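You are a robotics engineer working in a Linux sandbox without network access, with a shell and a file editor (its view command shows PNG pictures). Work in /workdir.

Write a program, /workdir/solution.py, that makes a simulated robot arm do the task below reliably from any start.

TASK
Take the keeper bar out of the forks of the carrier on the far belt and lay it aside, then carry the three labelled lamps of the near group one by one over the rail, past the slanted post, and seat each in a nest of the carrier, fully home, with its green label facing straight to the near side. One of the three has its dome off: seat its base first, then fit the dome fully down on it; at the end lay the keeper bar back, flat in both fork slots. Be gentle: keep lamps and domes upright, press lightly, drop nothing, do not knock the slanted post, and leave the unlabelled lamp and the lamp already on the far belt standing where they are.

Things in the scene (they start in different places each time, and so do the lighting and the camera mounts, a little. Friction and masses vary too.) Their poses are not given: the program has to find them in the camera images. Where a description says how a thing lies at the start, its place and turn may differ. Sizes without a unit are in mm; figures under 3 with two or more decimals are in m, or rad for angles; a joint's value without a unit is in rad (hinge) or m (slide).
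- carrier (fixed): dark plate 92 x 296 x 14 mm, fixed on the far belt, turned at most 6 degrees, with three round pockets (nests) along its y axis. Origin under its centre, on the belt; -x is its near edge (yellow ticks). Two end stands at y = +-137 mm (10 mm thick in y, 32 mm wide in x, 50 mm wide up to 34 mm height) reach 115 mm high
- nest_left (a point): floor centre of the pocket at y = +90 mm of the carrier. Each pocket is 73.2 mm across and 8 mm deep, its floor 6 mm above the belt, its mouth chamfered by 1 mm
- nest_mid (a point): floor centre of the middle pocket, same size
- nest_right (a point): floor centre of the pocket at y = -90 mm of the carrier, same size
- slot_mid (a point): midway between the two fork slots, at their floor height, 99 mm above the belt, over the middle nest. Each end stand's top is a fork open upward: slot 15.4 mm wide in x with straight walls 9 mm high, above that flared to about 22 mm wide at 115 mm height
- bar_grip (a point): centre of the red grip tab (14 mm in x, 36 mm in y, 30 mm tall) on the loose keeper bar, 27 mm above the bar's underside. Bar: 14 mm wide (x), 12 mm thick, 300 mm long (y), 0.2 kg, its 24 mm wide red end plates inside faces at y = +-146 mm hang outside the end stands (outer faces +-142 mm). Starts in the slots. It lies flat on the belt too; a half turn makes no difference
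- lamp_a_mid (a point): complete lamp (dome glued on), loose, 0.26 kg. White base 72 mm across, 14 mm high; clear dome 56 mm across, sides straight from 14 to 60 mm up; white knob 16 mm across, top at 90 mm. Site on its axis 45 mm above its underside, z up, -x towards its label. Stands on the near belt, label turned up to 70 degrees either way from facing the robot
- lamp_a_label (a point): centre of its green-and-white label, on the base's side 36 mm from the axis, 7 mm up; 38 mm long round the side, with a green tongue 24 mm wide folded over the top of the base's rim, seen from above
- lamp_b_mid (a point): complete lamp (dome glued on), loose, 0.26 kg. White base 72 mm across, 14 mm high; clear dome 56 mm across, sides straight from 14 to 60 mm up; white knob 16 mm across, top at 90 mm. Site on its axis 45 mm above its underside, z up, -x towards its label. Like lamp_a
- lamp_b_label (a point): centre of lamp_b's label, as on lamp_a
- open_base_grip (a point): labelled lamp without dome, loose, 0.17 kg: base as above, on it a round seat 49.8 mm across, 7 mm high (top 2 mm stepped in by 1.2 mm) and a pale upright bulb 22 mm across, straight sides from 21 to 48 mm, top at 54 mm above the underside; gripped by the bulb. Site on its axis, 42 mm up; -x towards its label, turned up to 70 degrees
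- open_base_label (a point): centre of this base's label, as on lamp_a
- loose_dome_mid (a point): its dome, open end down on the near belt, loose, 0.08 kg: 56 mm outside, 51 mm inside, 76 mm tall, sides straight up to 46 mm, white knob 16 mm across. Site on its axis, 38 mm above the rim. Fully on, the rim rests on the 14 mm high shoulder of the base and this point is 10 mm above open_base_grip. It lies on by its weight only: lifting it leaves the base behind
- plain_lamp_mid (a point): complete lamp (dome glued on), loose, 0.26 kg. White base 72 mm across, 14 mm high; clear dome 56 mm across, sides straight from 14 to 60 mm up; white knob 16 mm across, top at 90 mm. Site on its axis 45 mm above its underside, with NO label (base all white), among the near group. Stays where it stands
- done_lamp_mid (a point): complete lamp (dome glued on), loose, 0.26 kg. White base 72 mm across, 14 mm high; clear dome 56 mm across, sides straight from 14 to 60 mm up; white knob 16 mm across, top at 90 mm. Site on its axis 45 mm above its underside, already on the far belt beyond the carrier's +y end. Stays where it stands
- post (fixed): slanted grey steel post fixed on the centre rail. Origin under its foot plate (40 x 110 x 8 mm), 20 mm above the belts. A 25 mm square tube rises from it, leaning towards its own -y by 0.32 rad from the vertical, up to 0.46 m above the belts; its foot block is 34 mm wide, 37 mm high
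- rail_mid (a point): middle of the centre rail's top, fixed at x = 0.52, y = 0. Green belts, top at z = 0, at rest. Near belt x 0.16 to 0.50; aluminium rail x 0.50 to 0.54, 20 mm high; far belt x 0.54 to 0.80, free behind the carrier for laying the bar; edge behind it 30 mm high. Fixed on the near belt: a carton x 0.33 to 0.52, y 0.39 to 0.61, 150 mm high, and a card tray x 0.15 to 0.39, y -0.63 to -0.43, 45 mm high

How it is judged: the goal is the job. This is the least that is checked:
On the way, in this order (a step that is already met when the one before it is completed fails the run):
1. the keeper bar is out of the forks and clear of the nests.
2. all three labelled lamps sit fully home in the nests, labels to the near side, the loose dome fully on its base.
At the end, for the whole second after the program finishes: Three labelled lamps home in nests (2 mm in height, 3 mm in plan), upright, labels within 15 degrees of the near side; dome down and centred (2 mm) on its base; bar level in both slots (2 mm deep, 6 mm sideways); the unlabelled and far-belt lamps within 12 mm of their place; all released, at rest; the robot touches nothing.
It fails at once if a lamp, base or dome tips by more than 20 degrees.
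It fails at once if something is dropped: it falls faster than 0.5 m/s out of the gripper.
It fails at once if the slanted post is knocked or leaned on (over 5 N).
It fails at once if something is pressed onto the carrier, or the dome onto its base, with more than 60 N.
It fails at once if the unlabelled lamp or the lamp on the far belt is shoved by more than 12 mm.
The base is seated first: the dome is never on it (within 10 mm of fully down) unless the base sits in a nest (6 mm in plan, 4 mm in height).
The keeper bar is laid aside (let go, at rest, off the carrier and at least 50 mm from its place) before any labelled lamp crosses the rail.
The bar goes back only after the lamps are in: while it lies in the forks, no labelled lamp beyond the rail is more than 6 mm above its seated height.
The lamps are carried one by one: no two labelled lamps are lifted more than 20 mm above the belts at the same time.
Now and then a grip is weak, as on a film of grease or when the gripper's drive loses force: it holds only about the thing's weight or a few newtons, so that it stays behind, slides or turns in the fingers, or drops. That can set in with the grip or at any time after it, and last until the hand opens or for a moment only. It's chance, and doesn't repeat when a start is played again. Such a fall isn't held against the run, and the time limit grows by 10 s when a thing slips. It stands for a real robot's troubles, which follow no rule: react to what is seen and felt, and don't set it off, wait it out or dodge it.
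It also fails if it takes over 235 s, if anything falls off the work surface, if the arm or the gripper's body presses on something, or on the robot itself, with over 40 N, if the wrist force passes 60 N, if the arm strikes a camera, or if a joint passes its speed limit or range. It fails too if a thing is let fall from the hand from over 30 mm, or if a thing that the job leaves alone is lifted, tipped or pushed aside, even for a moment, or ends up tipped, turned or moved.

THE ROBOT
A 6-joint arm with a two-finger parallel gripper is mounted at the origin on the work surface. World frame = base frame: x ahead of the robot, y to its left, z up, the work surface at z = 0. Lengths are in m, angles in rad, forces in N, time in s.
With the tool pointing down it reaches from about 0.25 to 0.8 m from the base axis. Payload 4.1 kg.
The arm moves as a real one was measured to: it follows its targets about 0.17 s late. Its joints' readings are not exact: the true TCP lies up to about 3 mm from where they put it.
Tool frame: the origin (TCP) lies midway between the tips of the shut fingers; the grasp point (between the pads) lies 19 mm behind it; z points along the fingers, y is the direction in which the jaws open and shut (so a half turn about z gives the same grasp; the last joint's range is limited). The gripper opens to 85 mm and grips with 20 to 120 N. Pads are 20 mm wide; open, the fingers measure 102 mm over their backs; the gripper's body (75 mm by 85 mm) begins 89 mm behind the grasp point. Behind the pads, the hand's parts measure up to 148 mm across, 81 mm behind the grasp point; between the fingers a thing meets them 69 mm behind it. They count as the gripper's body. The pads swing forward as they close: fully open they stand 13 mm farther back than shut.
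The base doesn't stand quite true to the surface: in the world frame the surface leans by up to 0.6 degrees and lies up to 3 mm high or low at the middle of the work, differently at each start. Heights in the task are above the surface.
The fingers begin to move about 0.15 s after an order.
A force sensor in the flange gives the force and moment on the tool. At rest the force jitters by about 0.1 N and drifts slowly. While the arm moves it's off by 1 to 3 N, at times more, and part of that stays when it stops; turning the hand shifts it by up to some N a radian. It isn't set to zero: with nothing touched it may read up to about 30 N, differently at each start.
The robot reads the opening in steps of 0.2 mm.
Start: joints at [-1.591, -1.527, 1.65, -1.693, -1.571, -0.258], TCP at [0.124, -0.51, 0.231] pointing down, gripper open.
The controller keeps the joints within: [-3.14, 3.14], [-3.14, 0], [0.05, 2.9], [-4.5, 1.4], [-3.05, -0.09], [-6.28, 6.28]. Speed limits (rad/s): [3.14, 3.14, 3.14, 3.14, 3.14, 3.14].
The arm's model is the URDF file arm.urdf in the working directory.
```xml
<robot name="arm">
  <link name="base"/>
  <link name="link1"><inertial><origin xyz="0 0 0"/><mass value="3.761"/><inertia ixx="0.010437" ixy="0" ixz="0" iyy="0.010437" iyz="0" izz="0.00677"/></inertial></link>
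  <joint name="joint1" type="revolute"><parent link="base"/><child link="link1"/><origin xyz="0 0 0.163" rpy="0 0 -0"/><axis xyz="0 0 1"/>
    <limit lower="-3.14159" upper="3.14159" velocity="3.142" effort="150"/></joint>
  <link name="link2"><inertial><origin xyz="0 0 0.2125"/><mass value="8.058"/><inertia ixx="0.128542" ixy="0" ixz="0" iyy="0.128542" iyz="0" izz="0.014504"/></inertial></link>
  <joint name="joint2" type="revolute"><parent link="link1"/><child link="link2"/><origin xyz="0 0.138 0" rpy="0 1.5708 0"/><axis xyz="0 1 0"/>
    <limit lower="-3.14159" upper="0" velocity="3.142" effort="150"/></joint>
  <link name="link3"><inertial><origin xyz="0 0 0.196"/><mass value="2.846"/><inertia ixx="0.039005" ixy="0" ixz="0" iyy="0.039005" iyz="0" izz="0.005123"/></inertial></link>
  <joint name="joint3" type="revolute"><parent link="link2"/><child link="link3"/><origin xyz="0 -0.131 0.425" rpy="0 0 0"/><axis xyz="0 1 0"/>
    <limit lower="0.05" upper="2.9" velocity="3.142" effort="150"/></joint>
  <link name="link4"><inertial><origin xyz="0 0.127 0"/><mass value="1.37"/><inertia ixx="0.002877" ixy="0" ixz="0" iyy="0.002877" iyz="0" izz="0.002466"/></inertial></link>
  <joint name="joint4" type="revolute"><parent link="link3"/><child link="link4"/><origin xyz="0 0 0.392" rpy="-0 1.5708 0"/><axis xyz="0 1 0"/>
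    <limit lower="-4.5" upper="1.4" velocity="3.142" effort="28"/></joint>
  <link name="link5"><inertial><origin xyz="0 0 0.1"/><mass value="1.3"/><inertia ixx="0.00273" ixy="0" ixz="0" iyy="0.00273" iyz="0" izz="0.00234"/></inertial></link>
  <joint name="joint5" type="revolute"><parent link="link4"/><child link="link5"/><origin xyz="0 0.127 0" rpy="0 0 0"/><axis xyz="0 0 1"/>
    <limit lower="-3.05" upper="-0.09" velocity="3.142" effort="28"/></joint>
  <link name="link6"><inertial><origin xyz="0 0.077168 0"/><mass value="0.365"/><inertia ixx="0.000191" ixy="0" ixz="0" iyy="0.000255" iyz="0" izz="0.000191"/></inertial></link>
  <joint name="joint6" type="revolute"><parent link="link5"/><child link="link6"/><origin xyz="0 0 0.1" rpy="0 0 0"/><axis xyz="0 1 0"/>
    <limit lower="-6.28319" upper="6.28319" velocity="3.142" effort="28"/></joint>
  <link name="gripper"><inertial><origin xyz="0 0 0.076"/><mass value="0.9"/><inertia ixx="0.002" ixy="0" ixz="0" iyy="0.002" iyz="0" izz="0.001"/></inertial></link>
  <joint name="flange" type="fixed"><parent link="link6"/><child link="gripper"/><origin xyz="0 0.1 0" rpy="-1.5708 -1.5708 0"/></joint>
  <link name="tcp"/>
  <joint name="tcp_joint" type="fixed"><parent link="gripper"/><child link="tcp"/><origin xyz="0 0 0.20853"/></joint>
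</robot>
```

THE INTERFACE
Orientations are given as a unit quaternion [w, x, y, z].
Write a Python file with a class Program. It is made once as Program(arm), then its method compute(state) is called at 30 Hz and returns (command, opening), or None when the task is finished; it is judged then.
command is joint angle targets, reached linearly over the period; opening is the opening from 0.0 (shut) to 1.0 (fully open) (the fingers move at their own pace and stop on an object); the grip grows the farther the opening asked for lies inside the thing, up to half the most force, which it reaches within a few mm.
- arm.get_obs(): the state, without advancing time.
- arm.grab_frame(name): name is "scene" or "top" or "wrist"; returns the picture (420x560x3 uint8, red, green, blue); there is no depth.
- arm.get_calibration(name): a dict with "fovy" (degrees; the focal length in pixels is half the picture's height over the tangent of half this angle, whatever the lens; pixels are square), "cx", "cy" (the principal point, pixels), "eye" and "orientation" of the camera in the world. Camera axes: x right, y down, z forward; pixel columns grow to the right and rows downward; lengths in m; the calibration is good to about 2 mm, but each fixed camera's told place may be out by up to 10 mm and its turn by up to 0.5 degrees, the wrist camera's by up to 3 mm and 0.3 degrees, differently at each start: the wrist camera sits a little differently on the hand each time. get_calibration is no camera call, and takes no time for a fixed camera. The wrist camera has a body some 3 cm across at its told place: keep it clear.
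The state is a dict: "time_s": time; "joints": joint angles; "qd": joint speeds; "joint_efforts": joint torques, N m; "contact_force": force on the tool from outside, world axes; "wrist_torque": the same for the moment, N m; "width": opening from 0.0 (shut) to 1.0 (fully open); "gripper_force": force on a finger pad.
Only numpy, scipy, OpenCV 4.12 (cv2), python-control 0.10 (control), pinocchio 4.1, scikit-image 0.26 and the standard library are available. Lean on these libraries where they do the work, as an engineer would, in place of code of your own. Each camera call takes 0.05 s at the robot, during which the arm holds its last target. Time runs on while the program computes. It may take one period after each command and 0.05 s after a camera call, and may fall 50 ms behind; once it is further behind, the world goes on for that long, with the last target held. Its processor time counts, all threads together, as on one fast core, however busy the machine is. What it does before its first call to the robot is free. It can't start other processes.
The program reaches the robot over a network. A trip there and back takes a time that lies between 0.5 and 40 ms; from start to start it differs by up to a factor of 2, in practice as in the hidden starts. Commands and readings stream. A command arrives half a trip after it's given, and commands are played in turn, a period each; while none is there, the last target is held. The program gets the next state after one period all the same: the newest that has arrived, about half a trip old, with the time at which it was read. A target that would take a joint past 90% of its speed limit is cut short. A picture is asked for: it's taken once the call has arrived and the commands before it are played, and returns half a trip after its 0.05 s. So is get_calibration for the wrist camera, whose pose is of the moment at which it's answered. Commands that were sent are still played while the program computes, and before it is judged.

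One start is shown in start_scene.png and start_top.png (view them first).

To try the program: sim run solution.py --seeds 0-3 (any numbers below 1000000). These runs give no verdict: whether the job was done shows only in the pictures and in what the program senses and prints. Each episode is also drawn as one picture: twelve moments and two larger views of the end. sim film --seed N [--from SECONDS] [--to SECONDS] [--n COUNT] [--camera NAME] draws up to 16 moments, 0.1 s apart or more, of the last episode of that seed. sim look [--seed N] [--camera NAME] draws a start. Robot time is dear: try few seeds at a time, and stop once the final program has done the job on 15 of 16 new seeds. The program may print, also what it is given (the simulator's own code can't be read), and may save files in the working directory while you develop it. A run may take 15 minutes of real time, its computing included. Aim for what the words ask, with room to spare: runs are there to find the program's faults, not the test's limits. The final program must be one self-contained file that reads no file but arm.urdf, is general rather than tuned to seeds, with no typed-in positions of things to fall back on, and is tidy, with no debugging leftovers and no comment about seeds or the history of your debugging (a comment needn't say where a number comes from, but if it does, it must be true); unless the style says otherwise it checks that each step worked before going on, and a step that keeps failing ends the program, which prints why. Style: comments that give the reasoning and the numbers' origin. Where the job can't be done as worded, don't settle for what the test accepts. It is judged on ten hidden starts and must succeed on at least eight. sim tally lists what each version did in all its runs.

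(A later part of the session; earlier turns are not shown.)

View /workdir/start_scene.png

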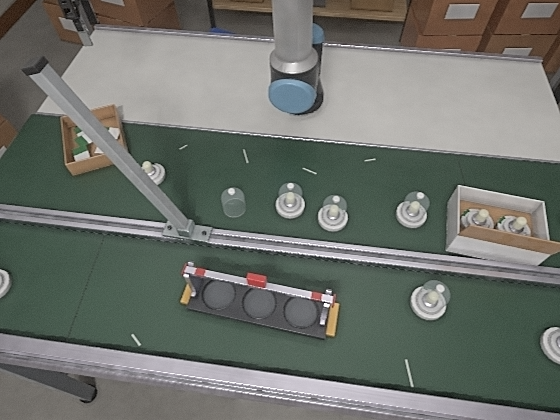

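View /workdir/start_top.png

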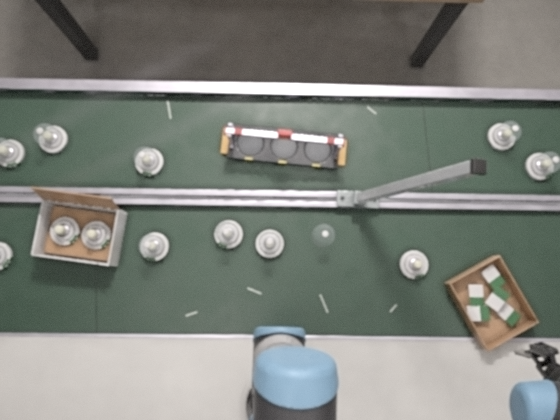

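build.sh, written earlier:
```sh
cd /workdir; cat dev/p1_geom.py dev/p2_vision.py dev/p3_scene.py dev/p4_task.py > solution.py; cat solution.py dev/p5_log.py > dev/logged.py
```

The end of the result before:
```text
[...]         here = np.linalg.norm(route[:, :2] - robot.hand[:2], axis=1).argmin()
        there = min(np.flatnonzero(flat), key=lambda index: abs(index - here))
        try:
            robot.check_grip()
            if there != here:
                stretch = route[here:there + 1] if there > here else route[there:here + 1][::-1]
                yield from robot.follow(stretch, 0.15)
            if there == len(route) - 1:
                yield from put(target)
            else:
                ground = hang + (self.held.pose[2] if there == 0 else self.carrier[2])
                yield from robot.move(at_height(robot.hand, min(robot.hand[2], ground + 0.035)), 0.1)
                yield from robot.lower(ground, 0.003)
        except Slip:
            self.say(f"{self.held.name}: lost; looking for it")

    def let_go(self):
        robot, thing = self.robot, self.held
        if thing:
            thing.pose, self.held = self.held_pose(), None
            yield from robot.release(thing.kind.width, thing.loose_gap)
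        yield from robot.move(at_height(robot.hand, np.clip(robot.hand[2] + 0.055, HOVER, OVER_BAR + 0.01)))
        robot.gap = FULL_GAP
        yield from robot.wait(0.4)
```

```bash
cd /workdir && md5sum solution.py && sim run solution.py --seeds 100-103 2>&1 | tee out_final_a.txt
```

```text
e98b74d59d53139cb7e50c727d014371  solution.py
seed 100: ran (139.4 s, 2.77 s of it while the program computed)
  peaks (forces smoothed over 0.04 s; joint_speed as a share of its limit): {'wrist_N': 5.84, 'joint_speed': 0.57}
  printed:
      21.2 s  bar: it slides in the fingers
      25.2 s  bar: not in place
      40.8 s  bar: in place
      63.1 s  open base: in place
      82.0 s  dome: in place
     100.7 s  lamp: in place
     120.8 s  lamp: in place
     138.1 s  bar: in place
     138.1 s  the job is done
seed 101: ran (144.83 s, 3.24 s of it while the program computed)
  peaks (forces smoothed over 0.04 s; joint_speed as a share of its limit): {'wrist_N': 9.26, 'joint_speed': 0.57}
  printed:
      21.8 s  bar: the grip is down to 9.3 N
      28.6 s  bar: not in place
      44.3 s  bar: in place
      68.0 s  lamp: in place
      85.3 s  open base: in place
     106.7 s  dome: in place
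     117.6 s  lamp: it has slid in the fingers; allowing for that
     126.3 s  lamp: in place
     143.5 s  bar: in place
     143.5 s  the job is done
seed 102: ran (18.01 s, 0.62 s of it while the program computed)
  peaks (forces smoothed over 0.04 s; joint_speed as a share of its limit): {'wrist_N': 1.63, 'joint_speed': 0.53}
  printed:
      16.5 s  giving up: there is no room to grip the bar
seed 103: ran (156.68 s, 6.12 s of it while the program computed)
  peaks (forces smoothed over 0.04 s; joint_speed as a share of its limit): {'wrist_N': 9.38, 'joint_speed': 0.57}
  printed:
      30.6 s  bar: in place
      53.8 s  open base: in place
      71.9 s  dome: in place
      79.2 s  lamp: it slides in the fingers
      86.5 s  lamp: not in place
      93.9 s  lamp: it slides in the fingers
      98.7 s  lamp: not in place
     118.0 s  lamp: in place
     138.1 s  lamp: in place
     155.4 s  bar: in place
     155.4 s  the job is done
seed 100 drawn, picture: /workdir/pics/film_91_100.png
seed 101 drawn, picture: /workdir/pics/film_91_101.png
seed 102 drawn, picture: /workdir/pics/film_91_102.png
seed 103 drawn, picture: /workdir/pics/film_91_103.png
4 run
```

View /workdir/pics/film_91_102.png

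```bash
cd /workdir && ls dev data | head -150; cat dev/build.sh; cat dev/p5_log.py; cat dev/t14.py; cat dev/t12.py
```

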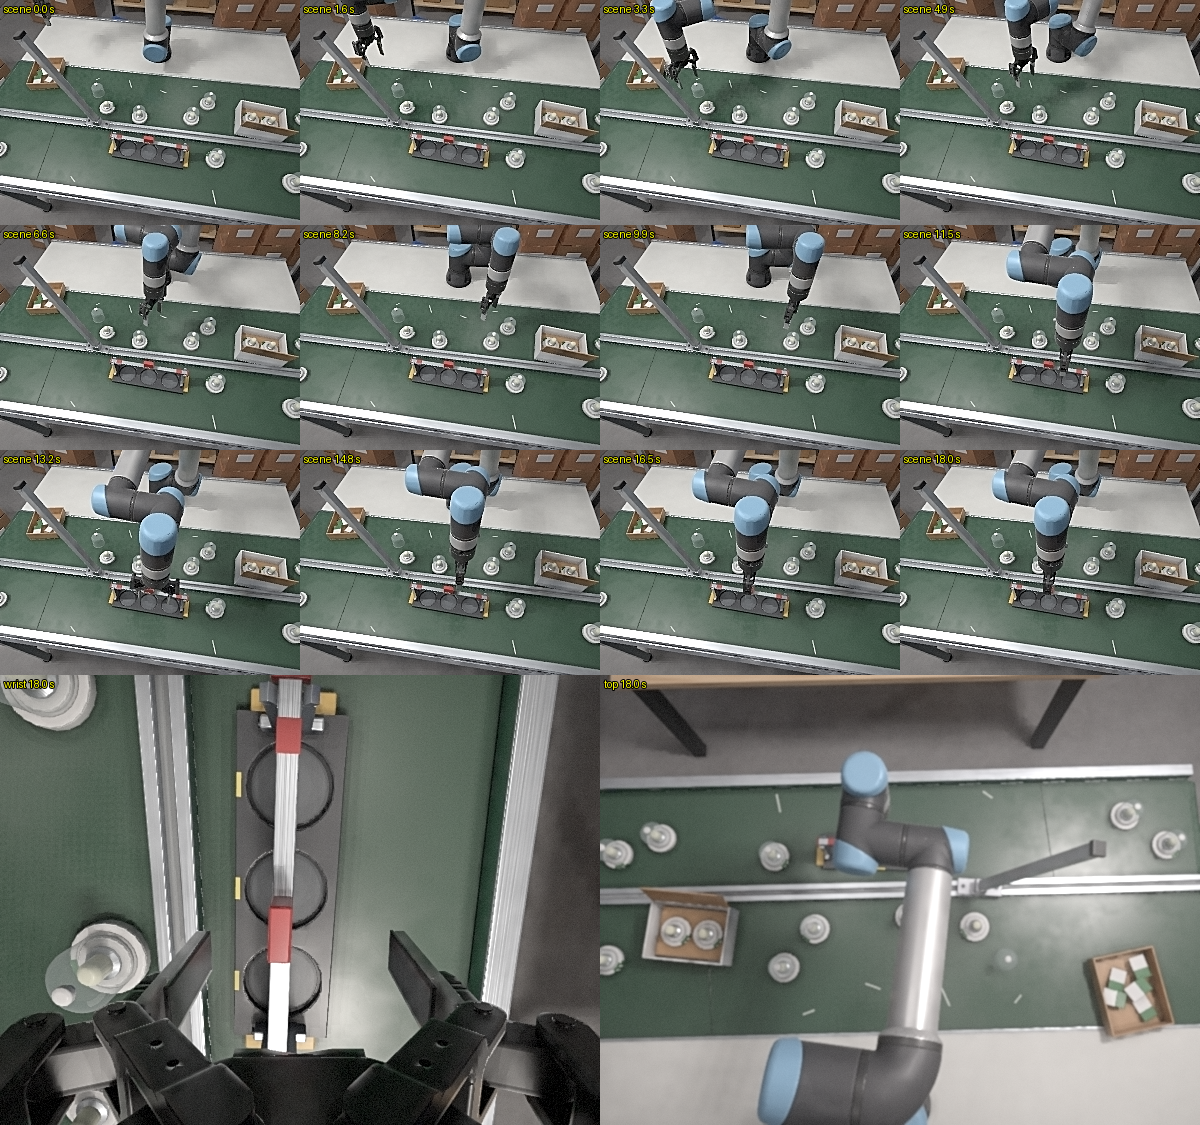

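```text
data:
look_0.29266.pkl
look_0.31495.pkl
look_0.32956.pkl
look_0.33930.pkl
o1.txt
o2.txt
o3.txt
o4.txt
o5.txt
o6.txt
run_0.28064.pkl
run_0.28733.pkl
run_0.29266.pkl
run_0.29480.pkl
run_0.30071.pkl
run_0.30187.pkl
run_0.30201.pkl
run_0.30310.pkl
run_0.30327.pkl
run_0.30335.pkl
run_0.30358.pkl
run_0.30378.pkl
run_0.30524.pkl
run_0.31083.pkl
run_0.31368.pkl
run_0.31495.pkl
run_0.32587.pkl
run_0.32814.pkl
run_0.32956.pkl
run_0.33509.pkl
run_0.33788.pkl
run_0.33930.pkl
snap_1799213511575846317.pkl
snap_1799213511781533115.pkl
snap_1799213512325612993.pkl
snap_1799213512345191662.pkl
snap_1799213515012107623.pkl
snap_1799213515292221346.pkl
snap_1799213515551844810.pkl
snap_1799213515950287087.pkl
snap_1799213518542811542.pkl
snap_1799213518834445845.pkl
snap_1799213518856202073.pkl
snap_1799213519744296320.pkl
snap_1799213521600160400.pkl
snap_1799213522490653407.pkl
snap_1799213522506318906.pkl
snap_1799213523275463430.pkl
snap_1799213524947594390.pkl
snap_1799213525538652825.pkl
snap_1799213525772798011.pkl
snap_1799213526706571586.pkl
snap_1799213528442798372.pkl
snap_1799213528954007052.pkl
snap_1799213529148441640.pkl
snap_1799213530359790328.pkl
snap_1799213532116671193.pkl
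snap_1799213532516949109.pkl
snap_1799213532565592566.pkl
snap_1799213534125207083.pkl
snap_1799213535848172171.pkl
snap_1799213535896647928.pkl
snap_1799213536163681732.pkl
snap_1799213537641561204.pkl
snap_1799213539264900727.pkl
snap_1799213539497343483.pkl
snap_1799213539552783740.pkl
snap_1799213540595427208.pkl
start0.pkl
start1.pkl
start10.pkl
start11.pkl
start2.pkl
start3.pkl
start4.pkl
start5.pkl
start6.pkl
start7.pkl
start8.pkl
start9.pkl
v1
v2
v3
v4

dev:
ba.py
brief.sh
build.sh
core0.py
ed.py
inject.py
k.py
lib.py
logged.py
look.py
mont.py
offset.py
p1_geom.py
p2_vision.py
p3_scene.py
p4_task.py
p5_log.py
p6_inject.py
p7_offset.py
plot.py
rect.py
shots.py
show.py
snap.py
t1.py
t10.py
t11.py
t12.py
t13.py
t14.py
t15.py
t16.py
t17.py
t18.py
t2.py
t3.py
t4.py
t5.py
t6.py
t7.py
t8.py
t9.py
zoom.py
cd /workdir; cat dev/p1_geom.py dev/p2_vision.py dev/p3_scene.py dev/p4_task.py > solution.py; cat solution.py dev/p5_log.py > dev/logged.py
(cat dev/logged.py; echo "SALT=${1:-0}"; cat dev/p6_inject.py) > dev/inject.py
cat dev/logged.py dev/p7_offset.py > dev/offset.py


import pickle as _pk, traceback as _tb
np.set_printoptions(precision=2, suppress=True, linewidth=200)
_P = Program
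class _Arm:
    def __init__(s, a): s.a = a; s.shots = []; s.p = None
    def __getattr__(s, n): return getattr(s.a, n)
    def grab_frame(s, n):
        im = s.a.grab_frame(n); p = s.p
        s.shots.append(dict(cam=n, im=im, t=p.robot.state['time_s'], tool=p.robot.tool(), stack=[f.name for f in _tb.extract_stack()][-7:-1],
            held=p.held and p.held.name, in_hand=p.in_hand, things=[(t.name, t.pose.copy()) for t in p.things], err=p.robot.camera.errors.copy(), carrier=p.carrier))
        return im
class Program(_P):
    def __init__(s, arm):
        a = _Arm(arm); a.p = s; super().__init__(a); s._log = []; s._cal = {n: arm.get_calibration(n) for n in ('top', 'scene')}
    def compute(s, st):
        try: r = super().compute(st)
        except Exception: print(_tb.format_exc()); r = None
        g = s.steps; names = []
        while g is not None and hasattr(g, 'gi_code'): names.append(g.gi_code.co_name); g = g.gi_yieldfrom
        s._log.append(dict(st, hand=s.robot.hand.copy(), tool=s.robot.tool(), gap=s.robot.gap, stack=names, held=s.held and s.held.name))
        if r is None or len(s._log) % 1500 == 0:
            key = '%.5f' % s._cal['top']['eye'][0]
            if r is None: print('key', key)
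            c = s.robot.camera
            with open('data/run_%s.pkl' % key, 'wb') as f: _pk.dump(dict(shots=s.arm.shots[:70], log=s._log, cal=s._cal, cam=(c.mount, c.errors, c.focal, c.centre), post=s.post_top), f)
        return r
    def locate(s, thing, *a, **k):
        r = super().locate(thing, *a, **k); print('      locate', thing.name, thing.pose * 1e3, _Q[0], r); return r
    def calibrate(s):
        super().calibrate(); print('      carrier', s.carrier * 1e3, s.robot.camera.errors * 1e3)
    def is_home(s, thing, target):
        r = super().is_home(thing, target); print('      HOME', thing.name, r, (thing.pose - target) * 1e3); return r
    def pick(s, thing, target):
        g = s.choose_grasp(thing, target); print('      grasp', thing.name, np.degrees([g.yaw, g.turn, g.pitch]), round(g.merit, 4), round(g.room, 4))
        yield from super().pick(thing, target)
        print('      gripped', (np.linalg.inv(s.robot.tool()) @ frame_of(thing.pose) - s.in_hand)[:3, 3] * -1e3, _Q[0], round(s.robot.state['gripper_force'], 1))
    def has_slid(s):
        a = s.in_hand; r = yield from super().has_slid(); print('      slid', r, (s.in_hand - a)[:3, 3] * 1e3, _E[0]); return r
_Q = [0]; _E = [0]; _fit = fit; _lower = Robot.lower; _ex = explained
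def fit(*a, **k):
    r = _fit(*a, **k); _Q[0] = round(float(r[1]), 2); return r
def explained(*a):
    r = _ex(*a)
    if _tb.extract_stack(limit=2)[0].name == 'has_slid': _E[0] = round(float(r), 2)
    return r
def _lw(s, home, *a):
    h = s.hand.copy(); r = yield from _lower(s, home, *a); print('      lower', r, round((s.tool()[2, 3] - home) * 1e3, 2), (s.hand - h)[:2] * 1e3); return r
Robot.lower = _lw
exec(open('dev/lib.py').read())
from multiprocessing import Pool
class A:
    def __init__(s,d):s.d=d
    def get_obs(s):return s.d['obs']
    def get_calibration(s,n):return s.d[n][1]
    def grab_frame(s,n):return s.d[n][0]
class R(Robot):
    def look(s):yield;return None
    def lower(s,home,d):s.hand=at_height(s.hand,home);yield;return True
class P(Program):
    """Planner-only dry run: top camera real, wrist vision stubbed."""
    def say(s,t):s.last=t
    def calibrate(s):s.carrier[5]=s.cy
    def locate(s,t,*a,**k):
        if 'outline' in k:t.pose[5]=np.radians(s.r.choice([-70,70,s.r.uniform(-70,70),s.r.uniform(-70,70)]))
        return True
    def has_slid(s):yield;return False
    def carry(s,t):
        yield from super().carry(t)
        if s.held.kind is not BAR and s.held_pose()[2]>.13:s.high+=1
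def one(a):
    fn,seed=a;d=pickle.load(open(fn,'rb'));p=P(A(d));p.robot=R(A(d));p.r=r=np.random.default_rng(seed);p.cy=r.uniform(-.105,.105);p.high=0
    pl=r.integers(4);g=globals();g['read_label']=lambda v,q:(0,0 if q is p.things[pl].pose else 1);g['fit']=lambda v,o,c,q,*a:(q,1)
    g['outline_scores']=lambda v,*a,**k:OS(v,*a,**k) if v else [r.random()]
    st=dict(d['obs'],gripper_force=35);H=[];Q=[]
    while (c:=p.compute(st)) is not None:
        st=dict(st,joints=c[0],width=c[1],time_s=st['time_s']+PERIOD);H.append(np.r_[p.robot.hand,p.robot.gap]);Q.append(c[0])
    H=np.array(H);Q=np.array(Q);pc=min(clearance(H[np.ceil(H[:,6]/.017)==k,:6],k*.017,p.post_blocks()).min() for k in set(np.ceil(H[:,6]/.017)))
    im=d['top'][0].copy();v=View(im,Camera(d['top'][1]))
    for q,col in[(t.pose[:3],(255,0,0) if t.kind is DOME else(255,0,255)) for t in T0(d)]+[(p.post_top,(0,255,255))]:cv2.circle(im,tuple(v.project(q).round().astype(int)),4,col,-1)
    return '%s %s post %s car %s postclear %.0f high %d q6 %.2f %.2f'%(fn[-10:-4],p.last,p.post_top[:2]*1e3,p.carrier[:2]*1e3,pc*1e3,p.high,Q[:,5].min(),Q[:,5].max()),im[110:310,110:520]
def T0(d):
    p=Program(A(d));p.compute(d['obs']);return p.things
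OS=outline_scores
F=sorted(glob.glob('data/start*.pkl')+glob.glob('data/snap*.pkl'))
with Pool(4) as pool:O=pool.map(one,[(f,i+int(sys.argv[1])) for i,f in enumerate(F)])
for o in O:print(o[0])
sheet([o[1] for o in O],5)
exec(open('dev/lib.py').read())
for fn in sorted(glob.glob(sys.argv[1])):
    D,c,V=load(fn);top=View(D['shots'][0]['im'],Camera(D['cal']['top']))
    near=grid(np.arange(0.19, 0.49, 0.004), np.arange(-0.42, 0.39, 0.004));L=best_places(top,base_outline,near,5)
    sc=lambda o,p:np.array([outline_scores(top,o,'grey',upright(0,0),l[None],.005,.5 if o is base_outline else .1)[0] for l in p])
    near=near[np.linalg.norm(near[:,None]-L[:4],axis=2).min(1)>.06];d=best_places(top,dome_outline,near,2,.1);R=[]
    for k,l in enumerate(list(L[:4])+[d[0]]):
        o=base_outline if k<4 else dome_outline;v=min(V[:5],key=lambda v:np.linalg.norm(v.project(np.r_[l,0])-[280,285]))
        p=search(v,o,'grey',[upright(*l)],.03);p,q=fit([v],o,'grey',p,np.r_[.005,.005,.002,.003,.003,1e-6])
        R.append((q,read_label(v,p)[1],outline_scores(v,lamp_top_outline,'grey',p,p[None,:2],.002)[0],np.linalg.norm(p[:2]-l)*1e3))
    R=np.array(R);print(fn[-11:-4],sc(base_outline,L)[3:],sc(dome_outline,d),'q',R[:,0],'lab',R[:4,1],'dome',R[:4,2],R[:,3].round())
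```

```bash
cd /workdir && cat dev/snap.py dev/lib.py; sim run dev/logged.py --seeds 102 2>&1 | cut -c1-200
```

```text
import numpy as np, pickle, os, time, glob
class Program:
    def __init__(s, arm):
        d={'obs':arm.get_obs()}
        for n in ('scene','top','wrist'):
            d[n]=(arm.grab_frame(n),arm.get_calibration(n))
            print(n,d[n][1])
        print(d['obs'])
        key='%.5f'%d['top'][1]['eye'][0]
        print('key',key,os.getcwd())
        pickle.dump(d,open('data/snap_%d.pkl'%time.time_ns(),'wb'))
    def compute(s,st): return None
import os;os.environ['OMP_NUM_THREADS']=os.environ['OPENBLAS_NUM_THREADS']='1'
exec(open('dev/p1_geom.py').read()+open('dev/p2_vision.py').read()+open('dev/p3_scene.py').read()+open('dev/p4_task.py').read())
import pickle,time,glob,sys
np.set_printoptions(precision=2,suppress=True,linewidth=200)
def load(k):
    D=pickle.load(open(k if '/' in k else 'data/run_%s.pkl'%k,'rb'));c=WristCamera.__new__(WristCamera);c.kinematics=Kinematics();c.mount,e,c.focal,c.centre=D['cam'];V=[]
    c.correct(np.r_[e,np.zeros(12-len(e))])
    T=np.array([l['time_s'] for l in D['log']])
    for s in D['shots']:
        if s['cam']!='wrist':continue
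        i=min(np.searchsorted(T,s['t']+1e-6),len(T)-1);v=View(s['im'],c,D['log'][i]['joints']);v.s=s;v.im=s['im'];v.t=s['t'];v.tag=' '.join(s['stack']);V.append(v)
    D['car']=V[-1].s['carrier']
    if len(e)==6: D['car']=fit_carrier([v for v in V[5:9]+[v for v in V if 'measure_nests' in v.tag]],D['car'],c)[0]
    return D,c,V
def crop(v,P,centre=None,half=85,z=2.2,txt=''):
    im=cv2.resize(v.im,None,fx=z,fy=z,interpolation=cv2.INTER_CUBIC)
    if P is not None:
        uv=v.project(P)
        for u in uv: cv2.circle(im,tuple(np.round((u+.5)*z-.5).astype(int)),1,(255,0,255),-1)
        if centre is None: centre=uv.mean(0)
    im=cv2.getRectSubPix(im,(int(2*half*z),)*2,tuple(map(float,np.array(centre)*z)))
    return cv2.putText(im,'%.1f %s'%(v.t,txt),(3,14),0,.5,(255,255,0),1)
def sheet(ims,n=5,f='pics/a.png'):
    ims=list(ims)
    while len(ims)%n: ims.append(ims[0]*0)
    cv2.imwrite(f,np.vstack([np.hstack(ims[i:i+n]) for i in range(0,len(ims),n)])[...,::-1])
seed 102: ran (17.94 s, 0.56 s of it while the program computed)
  peaks (forces smoothed over 0.04 s; joint_speed as a share of its limit): {'wrist_N': 1.63, 'joint_speed': 0.53}
  printed:
          carrier [617.69  31.66  -3.33   3.49  -2.81 -40.85] [ 1.    0.46 -0.75 -1.29 -2.74 -6.1   0.12  0.2  -1.49 -0.48 -1.69 -0.35]
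          locate lamp [ 423.36  200.97    0.47   -0.14   -0.09 -698.13] 0.77 True
          locate lamp [329.36 277.82  -1.35  -0.06  -0.05  -0.  ] 0.85 True
          locate lamp [449.25 -36.99  -1.72  -0.04  -0.06 366.52] 0.85 True
          locate lamp [  419.67  -199.9     -0.33    -0.09    -0.06 -1082.1 ] 0.95 True
          locate dome [ 336.37 -265.25   -4.78   17.93   -0.11   -0.  ] 0.91 True
          locate bar [618.46  31.01  95.46   8.41   1.71 -40.31] 0.99 True
          grasp bar [  -2.31 -270.      0.  ] -0.0682 -0.0455
      16.4 s  giving up: there is no room to grip the bar
    key 0.30379
seed 102 drawn, picture: /workdir/pics/film_92_102.png
1 run
```

```bash
cd /workdir && cat > dev/t19.py <<'E'
exec(open('dev/lib.py').read())
D,c,V=load('0.30379');im=D['shots'][0]['im'];top=View(im,Camera(D['cal']['top']))
print(D['post'],find_post_top(top),V[-1].s['things'])
z=2;big=cv2.resize(im,None,fx=z,fy=z,interpolation=cv2.INTER_CUBIC)
cv2.circle(big,tuple((top.project(find_post_top(top))*z).astype(int)),5,(0,255,255),-1)
for n,p in V[-1].s['things']:cv2.circle(big,tuple((top.project(p[:3])*z).astype(int)),4,(255,0,255),-1)
g=cv2.resize(np.clip(top.channels['green']*800+50,0,255).astype(np.uint8),None,fx=z,fy=z)
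cv2.imwrite('pics/a.png',np.vstack([big[120:620],np.dstack([g]*3)[120:620]])[...,::-1])
E
python3 dev/t19.py
```

View /workdir/pics/a.png

```text
[ 0.45 -0.15  0.46] [ 0.46 -0.14  0.46] [('lamp', array([0.43, 0.21, 0.  , 0.  , 0.  , 0.  ])), ('lamp', array([0.34, 0.28, 0.  , 0.  , 0.  , 0.  ])), ('lamp', array([ 0.46, -0.03,  0.  ,  0.  ,  0.  ,  0.  ])), ('lamp', array([ 0.43, -0.19,  0.  ,  0.  ,  0.  ,  0.  ])), ('dome', array([ 0.35, -0.26,  0.  ,  0.  ,  0.  ,  0.  ])), ('bar', array([0.63, 0.04, 0.1 , 0.  , 0.  , 0.  ])), ('far lamp', array([0.62, 0.31, 0.  , 0.  , 0.  , 0.  ]))]
```

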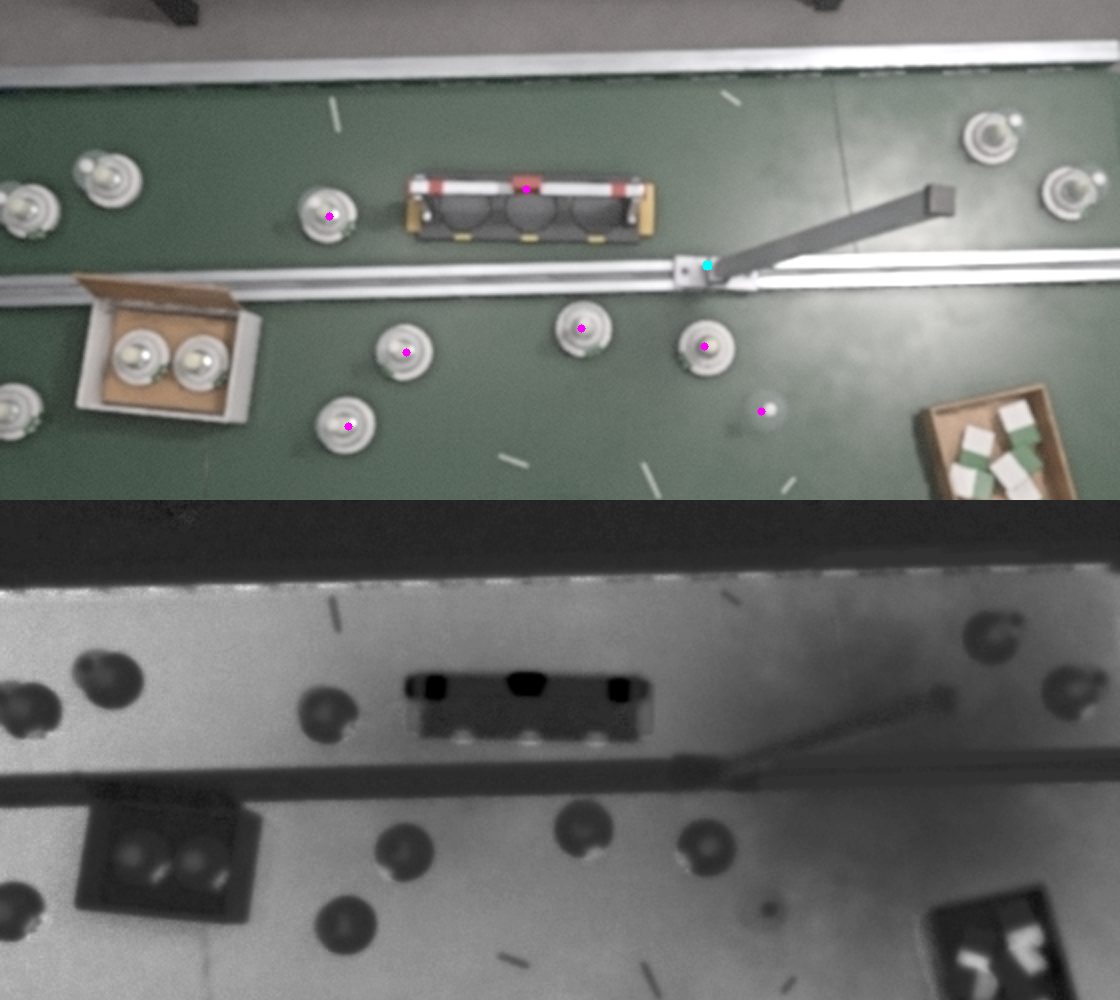

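```bash
cd /workdir && cat > dev/t20.py <<'E'
exec(open('dev/lib.py').read())
from multiprocessing import Pool
def tops():
    T={}
    for f in sorted(glob.glob('data/start*.pkl')+glob.glob('data/snap*.pkl')):
        d=pickle.load(open(f,'rb'));T['%.5f'%d['top'][1]['eye'][0]]=d['top']
    D=pickle.load(open('data/run_0.30379.pkl','rb'));T['0.30379']=(D['shots'][0]['im'],D['cal']['top'])
    return T
x, y, yaw = grid(RAIL_X + np.arange(-0.02, 0.021, 0.004), np.arange(-0.36, 0.0, 0.003), np.radians(np.arange(-24, 25, 2))).T
lean = np.tan(POST_LEAN) * bearing(yaw - np.pi / 2) + EZ
axis = np.c_[x, y, np.full_like(x, 0.02)][:, None] + lean[:, None] * np.linspace(0.16, 0.44, 8)[:, None]
end = axis[:, -1:] + 0.005 * np.array([-EX, EX])
def sc(view,ch,f):
    def edge(points, outward):
        inner, outer = (np.vstack([view.sample(ch, part + away * outward) for part in np.array_split(points, 4)]) for away in (0.008, 0.018))
        return f(inner,outer).mean(1)
    e=np.maximum([edge(axis, EX), edge(axis, -EX), edge(end, -EY)], 0);s=e.prod(0);b=s.argmax()
    far=np.linalg.norm(axis[:,-1]-axis[b,-1],axis=1)>.03
    return np.r_[axis[b,-1,:2]*1e3,s[far].max()/s[b],e[:,b].min()]
def one(t):
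    v=View(t[0],Camera(t[1]));r,g,b=cv2.split(t[0].astype(np.float32));R=[sc(v,'green',lambda i,o:o-i)]
    for k in(.7,.8,.87):
        v.channels['s']=np.maximum(g-k*(r+b)/2,1)
        for full in(.2,.5):R.append(sc(v,'s',lambda i,o:np.tanh(np.log(o/i)/full)))
    return R
if __name__=='__main__':
    T=tops()
    with Pool(4) as p:O=np.array(p.map(one,list(T.values())))
    for m in range(O.shape[1]):
        d=O[:-1,m,:2]-O[:-1,0,:2];print(m,'diff mean',d.mean(0),'max',np.abs(d).max(0),'runner-up',np.sort(O[:,m,2])[-4:],'weakest',np.sort(O[:,m,3])[:3],'102:',O[-1,m])
    print(O[:,3,:2].min(0),O[:,3,:2].max(0))
E
python3 dev/t20.py
```

```text
0 diff mean [0. 0.] max [0. 0.] runner-up [0.64 0.69 0.7  0.7 ] weakest [0.01 0.01 0.02] 102: [ 461.38 -138.19    0.27    0.01]
1 diff mean [-13.67  23.94] max [ 89.14 186.25] runner-up [0.91 0.91 0.93 0.93] weakest [0.19 0.2  0.23] 102: [ 513.83 -328.46    0.51    0.97]
2 diff mean [-5.8  -6.54] max [ 67.7  200.27] runner-up [0.94 0.97 0.97 0.98] weakest [0.1  0.13 0.13] 102: [ 513.83 -328.46    0.38    0.72]
3 diff mean [-11.56  27.71] max [ 81.14 186.25] runner-up [0.97 0.99 0.99 1.  ] weakest [0.21 0.21 0.21] 102: [ 513.83 -328.46    0.53    0.98]
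4 diff mean [-8.28 28.72] max [ 68.45 221.19] runner-up [0.92 0.97 0.98 0.99] weakest [0.08 0.1  0.12] 102: [ 513.83 -328.46    0.4     0.72]
5 diff mean [-16.3  39. ] max [ 78.22 221.19] runner-up [0.92 0.93 0.97 0.98] weakest [0.23 0.23 0.34] 102: [ 513.83 -328.46    0.57    0.98]
6 diff mean [-11.41  28.52] max [ 76.45 221.19] runner-up [0.91 0.91 0.96 0.97] weakest [0.09 0.14 0.14] 102: [ 515.71 -348.39    0.41    0.71]
[ 440.69 -361.72] [ 557.32 -142.21]
```

```bash
cd /workdir && cat > dev/t21.py <<'E'
src=open('dev/t20.py').read();exec(src[:src.index('def one')])
def one(t):
    v=View(t[0],Camera(t[1]));p=find_post_top(v)
    if t[1]['eye'][0]==T['0.30379'][1]['eye'][0]:p=np.r_[.5138,-.340,.46]
    foot=np.r_[.52,p[1]+.44*np.tan(.32),.02];ax=foot+(p-foot)*np.linspace(.5,.9,6)[:,None]
    o=[v.sample(c,ax[None]+d*EX).mean() for c in('grey','green') for d in(-.02,0,.02)]
    rail=v.sample('grey',grid([.508,.532],np.linspace(-.4,-.1,8),[.02])[None]).mean()
    im=t[0].copy();cv2.circle(im,tuple(v.project(p).round().astype(int)),2,(0,255,255),-1);cv2.circle(im,tuple(v.project(foot).round().astype(int)),2,(255,0,255),-1)
    return np.r_[p[:2]*1e3,o,rail,v.sample('grey',p[None,None])[0,0]],im[110:250,310:550]
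T=tops()
with Pool(4) as p:O=p.map(one,list(T.values()))
print(np.array([o[0] for o in O]));sheet([o[1] for o in O],7)
E
python3 dev/t21.py
```

View /workdir/pics/a.png

```text
[[ 511.71 -318.39  150.32  102.67  126.18    0.04    0.      0.06  201.31  178.43]
 [ 529.83 -316.46  110.48  166.42  133.74    0.07    0.01    0.04  115.99   65.31]
 [ 501.68 -328.63  174.98  126.73  134.31    0.02   -0.      0.05  201.06   80.64]
 [ 521.83 -316.46  185.22  127.82  180.46    0.02    0.      0.02  228.35  131.49]
 [ 503.71 -357.39   83.39  150.86   66.36    0.07   -0.      0.12  108.32   49.63]
 [ 512.76 -337.01  119.83   98.62  110.67    0.07   -0.      0.08  162.71  110.46]
 [ 511.71 -354.39   89.49  143.54  106.94    0.09    0.      0.04  157.75   55.02]
 [ 514.68 -311.6   162.61  108.05  113.75    0.04    0.01    0.06  153.36  127.07]
 [ 503.71 -351.39  107.62   90.04   83.71    0.04    0.      0.08  143.97   75.48]
 [ 497.68 -340.63  122.35  182.34   94.23    0.06   -0.      0.1   172.     65.73]
 [ 529.83 -328.46  120.65  174.12  134.7     0.08    0.      0.05  117.65   65.68]
 [ 505.68 -349.63  162.57  134.7   131.16    0.05    0.      0.07  222.8    88.48]
 [ 498.68 -314.6   102.93  171.87   86.89    0.06   -0.01    0.1   134.9    57.45]
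 [ 491.71 -348.39  136.4   140.25  103.23    0.03   -0.      0.09  115.12   81.01]
 [ 521.09 -349.72  141.08  123.31  155.01    0.04   -0.      0.04  182.06  112.07]
 [ 509.68 -325.63  142.57  156.38  137.65    0.05    0.      0.05  134.84   71.35]
 [ 521.83 -322.46  152.95  113.72  146.39    0.05    0.      0.06  220.21  105.85]
 [ 517.83 -346.46  109.51  175.51   88.27    0.08    0.      0.11  174.94   67.35]
 [ 508.76 -337.01  125.69  101.41  124.24    0.04   -0.01    0.07  151.97  143.15]
 [ 529.83 -352.46   72.51  132.15  104.74    0.09   -0.      0.03   86.02   59.23]
 [ 511.71 -330.39   84.48  168.17   84.12    0.08    0.      0.1   155.59   49.75]
 [ 500.73 -339.48  109.24  143.01   79.19    0.01    0.      0.08  149.66   53.28]
 [ 512.76 -325.01  167.47  120.18  158.79    0.03    0.      0.03  216.17  132.52]
 [ 500.73 -327.48  126.5   141.89  112.98    0.02    0.      0.04  159.37   68.48]
 [ 511.71 -363.39  142.74  153.41  121.1     0.05   -0.01    0.06  196.2    84.  ]
 [ 526.91 -355.72   72.49  165.74   97.49    0.09    0.      0.06  127.41   42.71]
 [ 504.73 -333.48  174.44  114.91  138.95    0.04    0.01    0.06  164.29  105.4 ]
 [ 520.   -337.81  172.12  105.41  180.4     0.02   -0.01    0.02  221.94  118.69]
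 [ 491.71 -330.39   92.87  152.35   80.55    0.04   -0.      0.1   112.14   56.46]
 [ 516.   -328.81  112.84  151.45  115.02    0.07    0.      0.08  187.44   83.13]
 [ 525.83 -352.46  142.52  120.69  146.62    0.06    0.      0.03  196.03  101.34]
 [ 521.83 -343.46   79.22  150.29   70.16    0.09    0.01    0.1   158.19   52.16]
 [ 509.68 -328.63  113.12  177.02  144.5     0.06    0.      0.03  129.74   45.08]
 [ 529.83 -340.46   79.53  123.18   99.22    0.09    0.01    0.03   92.07   50.8 ]
 [ 508.76 -328.01  111.76  132.22   82.14    0.07    0.01    0.07  153.59   66.05]
 [ 529.83 -346.46  119.53  175.9   131.55    0.08   -0.      0.05  123.17   63.6 ]
 [ 504.73 -324.48  111.34  151.05   96.76    0.04    0.      0.04  144.9    46.84]
 [ 507.71 -348.39   64.76  144.24   67.93    0.09    0.01    0.1   120.17   52.23]
 [ 506.68 -320.6   105.21  141.64   75.32    0.04   -0.      0.08  152.62   55.62]
 [ 500.76 -334.01   84.74  110.24   73.13    0.06   -0.      0.11  103.2    51.02]
 [ 509.68 -334.63  109.76  165.54  139.08    0.05   -0.      0.03  104.92   53.39]
 [ 511.71 -363.39  119.5   180.78   95.98    0.06    0.      0.09  168.29   61.27]
 [ 503.71 -336.39   83.73  126.12   79.74    0.06    0.      0.09  112.67   59.93]
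 [ 498.68 -317.6    84.21  161.97   78.02    0.08    0.01    0.1   139.05   48.54]
 [ 524.   -361.81   90.14  141.53   83.09    0.06    0.      0.08  157.46   61.01]
 [ 500.73 -345.48  127.56  175.1   127.35    0.07   -0.      0.05  189.2    69.46]
 [ 506.68 -350.6   118.19   83.96   86.34    0.06    0.      0.09  151.5    69.2 ]
 [ 509.68 -337.63  109.59  148.73  134.65    0.04    0.      0.02  106.37   49.33]
 [ 513.8  -340.    225.49  125.93  179.13    0.     -0.      0.01  156.11  127.13]]
```

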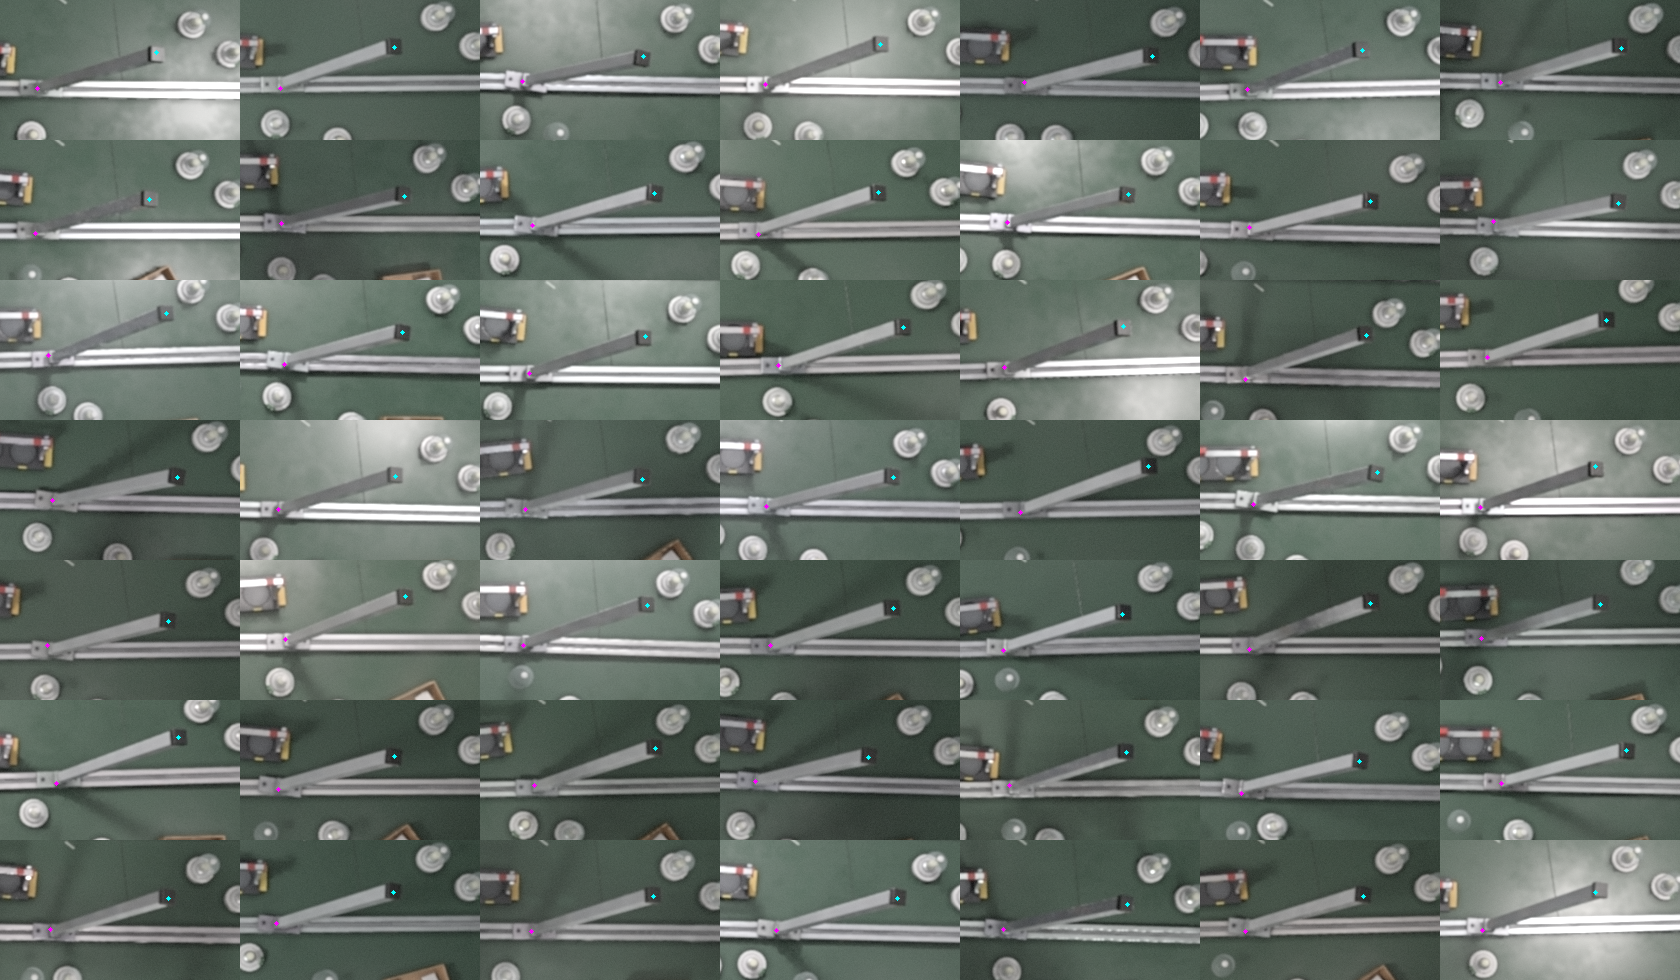

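```bash
cd /workdir && cat > dev/t22.py <<'E'
src=open('dev/t20.py').read();exec(src[:src.index('def sc')])
def sc(view,f):
    def edge(points, outward):
        S=[[np.vstack([view.sample(ch, part + away * outward) for part in np.array_split(points, 4)]) for away in (0.008, 0.018)] for ch in('green','grey')]
        return f(*S[0],*S[1])
    eye=view.frame[:3,3];behind=eye[0]+(axis[:,-1,0]-eye[0])*eye[2]/(eye[2]-.46)
    e=np.maximum([edge(axis, EX), edge(axis, -EX), edge(end, -EY)], 0);s=e.prod(0)*(behind>.57);b=s.argmax()
    far=np.linalg.norm(axis[:,-1]-axis[b,-1],axis=1)>.03
    return np.r_[axis[b,-1,:2]*1e3,s[far].max()/s[b],e[:,b].min(),behind[b]*1e3,axis[(s*far).argmax(),-1,:2]*1e3]
def one(t):
    v=View(t[0],Camera(t[1]));R=[sc(v,lambda i,o,a,b:(o-i).mean(1))]
    for full in(.01,.02,.04):R.append(sc(v,lambda i,o,a,b:np.tanh((o-i)/full).mean(1)))
    for c in(.01,.02):R.append(sc(v,lambda i,o,a,b:((o-i)/(abs(o)+abs(i)+c)).mean(1)))
    for w in(.03,.06):R.append(sc(v,lambda i,o,a,b:np.tanh((o-i+w*abs(np.log(a/b))*np.exp(-(i/.015)**2))/.04).mean(1)))
    return R
T=tops()
with Pool(4) as p:O=np.array(p.map(one,list(T.values())))
for m in range(O.shape[1]):
    d=O[:-1,m,:2]-O[:-1,0,:2];print(m,'diff mean',d.mean(0),'max',np.abs(d).max(0),'runner-up',np.sort(O[:,m,2])[-4:],O[O[:,m,2].argmax(),m,5:],'behind',O[:,m,4].min(),'102:',O[-1,m])
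E
python3 dev/t22.py
```

```text
0 diff mean [0. 0.] max [0. 0.] runner-up [0.58 0.64 0.7  0.7 ] [ 555.24 -406.01] behind 577.6964433612409 102: [ 520.76 -349.01    0.64    0.01  633.65  525.83 -484.46]
1 diff mean [ 2.45 -2.21] max [20.34 39.  ] runner-up [0.87 0.87 0.91 0.98] [ 545.09 -394.72] behind 586.306295610967 102: [ 519.71 -345.39    0.57    0.69  632.05  556.29 -402.39]
2 diff mean [ 0.85 -1.81] max [20.34 39.  ] runner-up [0.79 0.81 0.85 0.96] [ 529.83 -355.46] behind 577.8520102480877 102: [ 520.76 -349.01    0.55    0.35  633.65  556.29 -402.39]
3 diff mean [ 0.19 -0.21] max [5.03 5.03] runner-up [0.65 0.66 0.66 0.75] [ 555.24 -406.01] behind 580.1682435420565 102: [ 520.76 -349.01    0.53    0.19  633.65  556.29 -402.39]
4 diff mean [0.75 1.51] max [25.09 62.91] runner-up [0.79 0.85 0.86 0.95] [ 513.83 -325.46] behind 583.7992374173111 102: [ 520.76 -349.01    0.42    0.35  633.65  556.29 -402.39]
5 diff mean [0.38 2.2 ] max [6.02 6.  ] runner-up [0.73 0.81 0.84 0.96] [ 540.   -391.81] behind 583.7992374173111 102: [ 520.76 -349.01    0.42    0.24  633.65  556.29 -402.39]
6 diff mean [ 0.36 -0.18] max [6.02 5.12] runner-up [0.7  0.71 0.77 0.95] [ 504.76 -286.01] behind 576.1297690515017 102: [ 521.83 -349.46    0.32    0.39  635.27  517.09 -319.72]
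7 diff mean [0.67 0.57] max [ 6.95 32.38] runner-up [0.83 0.88 0.88 0.96] [ 512.76 -319.01] behind 576.1297690515017 102: [ 515.71 -348.39    0.53    0.62  625.97  508.76 -319.01]
```

```bash
cd /workdir && cat > dev/t22.py <<'E'
src=open('dev/t20.py').read();exec(src[:src.index('def sc')].replace('0.44, 8','0.44, 12'))
def sc(view,eps,w,we):
    def edge(points, outward):
        (i,o),(a,b)=[[np.vstack([view.sample(ch, part + away * outward) for part in np.array_split(points, 4)]) for away in (0.008, 0.018)] for ch in('green','grey')]
        return np.log(np.maximum(o-i+w*np.maximum(np.log(b/a),0)*(i<.015),0)+eps).mean(1)
    eye=view.frame[:3,3];behind=eye[0]+(axis[:,-1,0]-eye[0])*eye[2]/(eye[2]-.46)
    s=np.exp(edge(axis, EX)+edge(axis, -EX)+we*edge(end, -EY))*(behind>.55);b=s.argmax()
    far=np.linalg.norm(axis[:,-1]-axis[b,-1],axis=1)>.03
    return np.r_[axis[b,-1,:2]*1e3,s[far].max()/s[b],0,behind[b]*1e3,axis[(s*far).argmax(),-1,:2]*1e3]
M=[(e,w,we) for e in(.001,.003) for w in(0,.1) for we in(.5,1)]
def one(t):
    v=View(t[0],Camera(t[1]));return [np.r_[find_post_top(v)[:2]*1e3,0,0,0,0,0]]+[sc(v,*m) for m in M]
T=tops()
with Pool(4) as p:O=np.array(p.map(one,list(T.values())))
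for m in range(1,O.shape[1]):
    d=O[:-1,m,:2]-O[:-1,0,:2];print(M[m-1],'diff mean',d.mean(0),'max',np.abs(d).max(0),'runner-up',np.sort(O[:,m,2])[-4:],O[O[:,m,2].argmax(),m,5:],'102:',O[-1,m])
E
python3 dev/t22.py
```

```text
(0.001, 0, 0.5) diff mean [ 0.56 -0.03] max [6.12 6.  ] runner-up [0.55 0.58 0.58 0.67] [ 550.17 -400.46] 102: [ 466.13 -140.02    0.49    0.    550.59  520.76 -349.01]
(0.001, 0, 1) diff mean [0.25 0.22] max [6.12 3.62] runner-up [0.51 0.6  0.62 0.99] [ 520.76 -349.01] 102: [ 466.13 -140.02    0.99    0.    550.59  520.76 -349.01]
(0.001, 0.1, 0.5) diff mean [1.04 1.35] max [ 9.96 23.2 ] runner-up [0.44 0.44 0.48 0.68] [ 504.76 -292.01] 102: [ 515.71 -348.39    0.39    0.    625.97  499.71 -294.39]
(0.001, 0.1, 1) diff mean [0.91 1.75] max [ 5.08 23.2 ] runner-up [0.24 0.28 0.29 0.33] [ 556.29 -405.39] 102: [ 515.71 -348.39    0.23    0.    625.97  468.73 -189.48]
(0.003, 0, 0.5) diff mean [ 0.66 -0.09] max [6.12 3.97] runner-up [0.6  0.62 0.63 0.74] [ 550.17 -400.46] 102: [ 466.13 -140.02    0.63    0.    550.59  467.81 -170.16]
(0.003, 0, 1) diff mean [0.59 0.19] max [6.12 3.62] runner-up [0.58 0.68 0.8  0.96] [ 520.76 -349.01] 102: [ 466.13 -140.02    0.96    0.    550.59  520.76 -349.01]
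(0.003, 0.1, 0.5) diff mean [1.12 1.28] max [ 9.96 23.2 ] runner-up [0.45 0.46 0.5  0.74] [ 504.76 -292.01] 102: [ 515.71 -348.39    0.45    0.    625.97  499.71 -294.39]
(0.003, 0.1, 1) diff mean [1.02 1.61] max [ 5.08 23.2 ] runner-up [0.28 0.3  0.32 0.38] [ 556.29 -405.39] 102: [ 515.71 -348.39    0.25    0.    625.97  468.73 -189.48]
```

```bash
cd /workdir && python3 - <<'E'
s=open('dev/t22.py').read()
s=s.replace("np.maximum(o-i+w*np.maximum(np.log(b/a),0)*(i<.015),0)","np.maximum([(o-i)*(b/100),(o-i)*(b/100)**2,(o-i)*(b/a),(o-i)*np.maximum(b/a,1)**2,o-i+.03*np.maximum(np.log(b/a),0)*(i<.015),o-i+.03*np.maximum(np.log(b/a),0),o-i+.05*np.maximum(np.log(b/a),0)*(i<.015)][w],0)")
s=s.replace("M=[(e,w,we) for e in(.001,.003) for w in(0,.1) for we in(.5,1)]","M=[(.001,w,1) for w in range(7)]")
open('dev/t22.py','w').write(s)
E
python3 dev/t22.py
```

```text
(0.001, 0, 1) diff mean [ 0.77 -0.05] max [6.12 3.  ] runner-up [0.42 0.5  0.57 0.59] [ 551.24 -400.01] 102: [ 520.76 -349.01    0.5     0.    633.65  466.13 -140.02]
(0.001, 1, 1) diff mean [1.17 0.3 ] max [5.09 5.2 ] runner-up [0.38 0.41 0.57 0.71] [ 560.29 -399.39] 102: [ 520.76 -349.01    0.24    0.    633.65  466.13 -140.02]
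(0.001, 2, 1) diff mean [ 0.83 -0.27] max [6.12 3.97] runner-up [0.27 0.29 0.32 0.4 ] [ 550.17 -400.46] 102: [ 520.76 -349.01    0.24    0.    633.65  466.13 -140.02]
(0.001, 3, 1) diff mean [ 0.88 -0.14] max [6.12 3.8 ] runner-up [0.25 0.34 0.36 0.4 ] [ 551.24 -403.01] 102: [ 520.76 -349.01    0.23    0.    633.65  466.13 -140.02]
(0.001, 4, 1) diff mean [0.59 0.35] max [5.07 3.8 ] runner-up [0.4  0.41 0.51 0.52] [ 555.24 -406.01] 102: [ 520.76 -349.01    0.29    0.    633.65  466.94 -186.67]
(0.001, 5, 1) diff mean [ 0.5  -0.15] max [6.02 3.36] runner-up [0.4  0.46 0.49 0.51] [ 555.24 -400.01] 102: [ 520.76 -349.01    0.3     0.    633.65  466.94 -186.67]
(0.001, 6, 1) diff mean [0.83 0.58] max [5.08 3.97] runner-up [0.32 0.41 0.44 0.45] [ 555.24 -400.01] 102: [ 515.71 -348.39    0.32    0.    625.97  466.94 -186.67]
```

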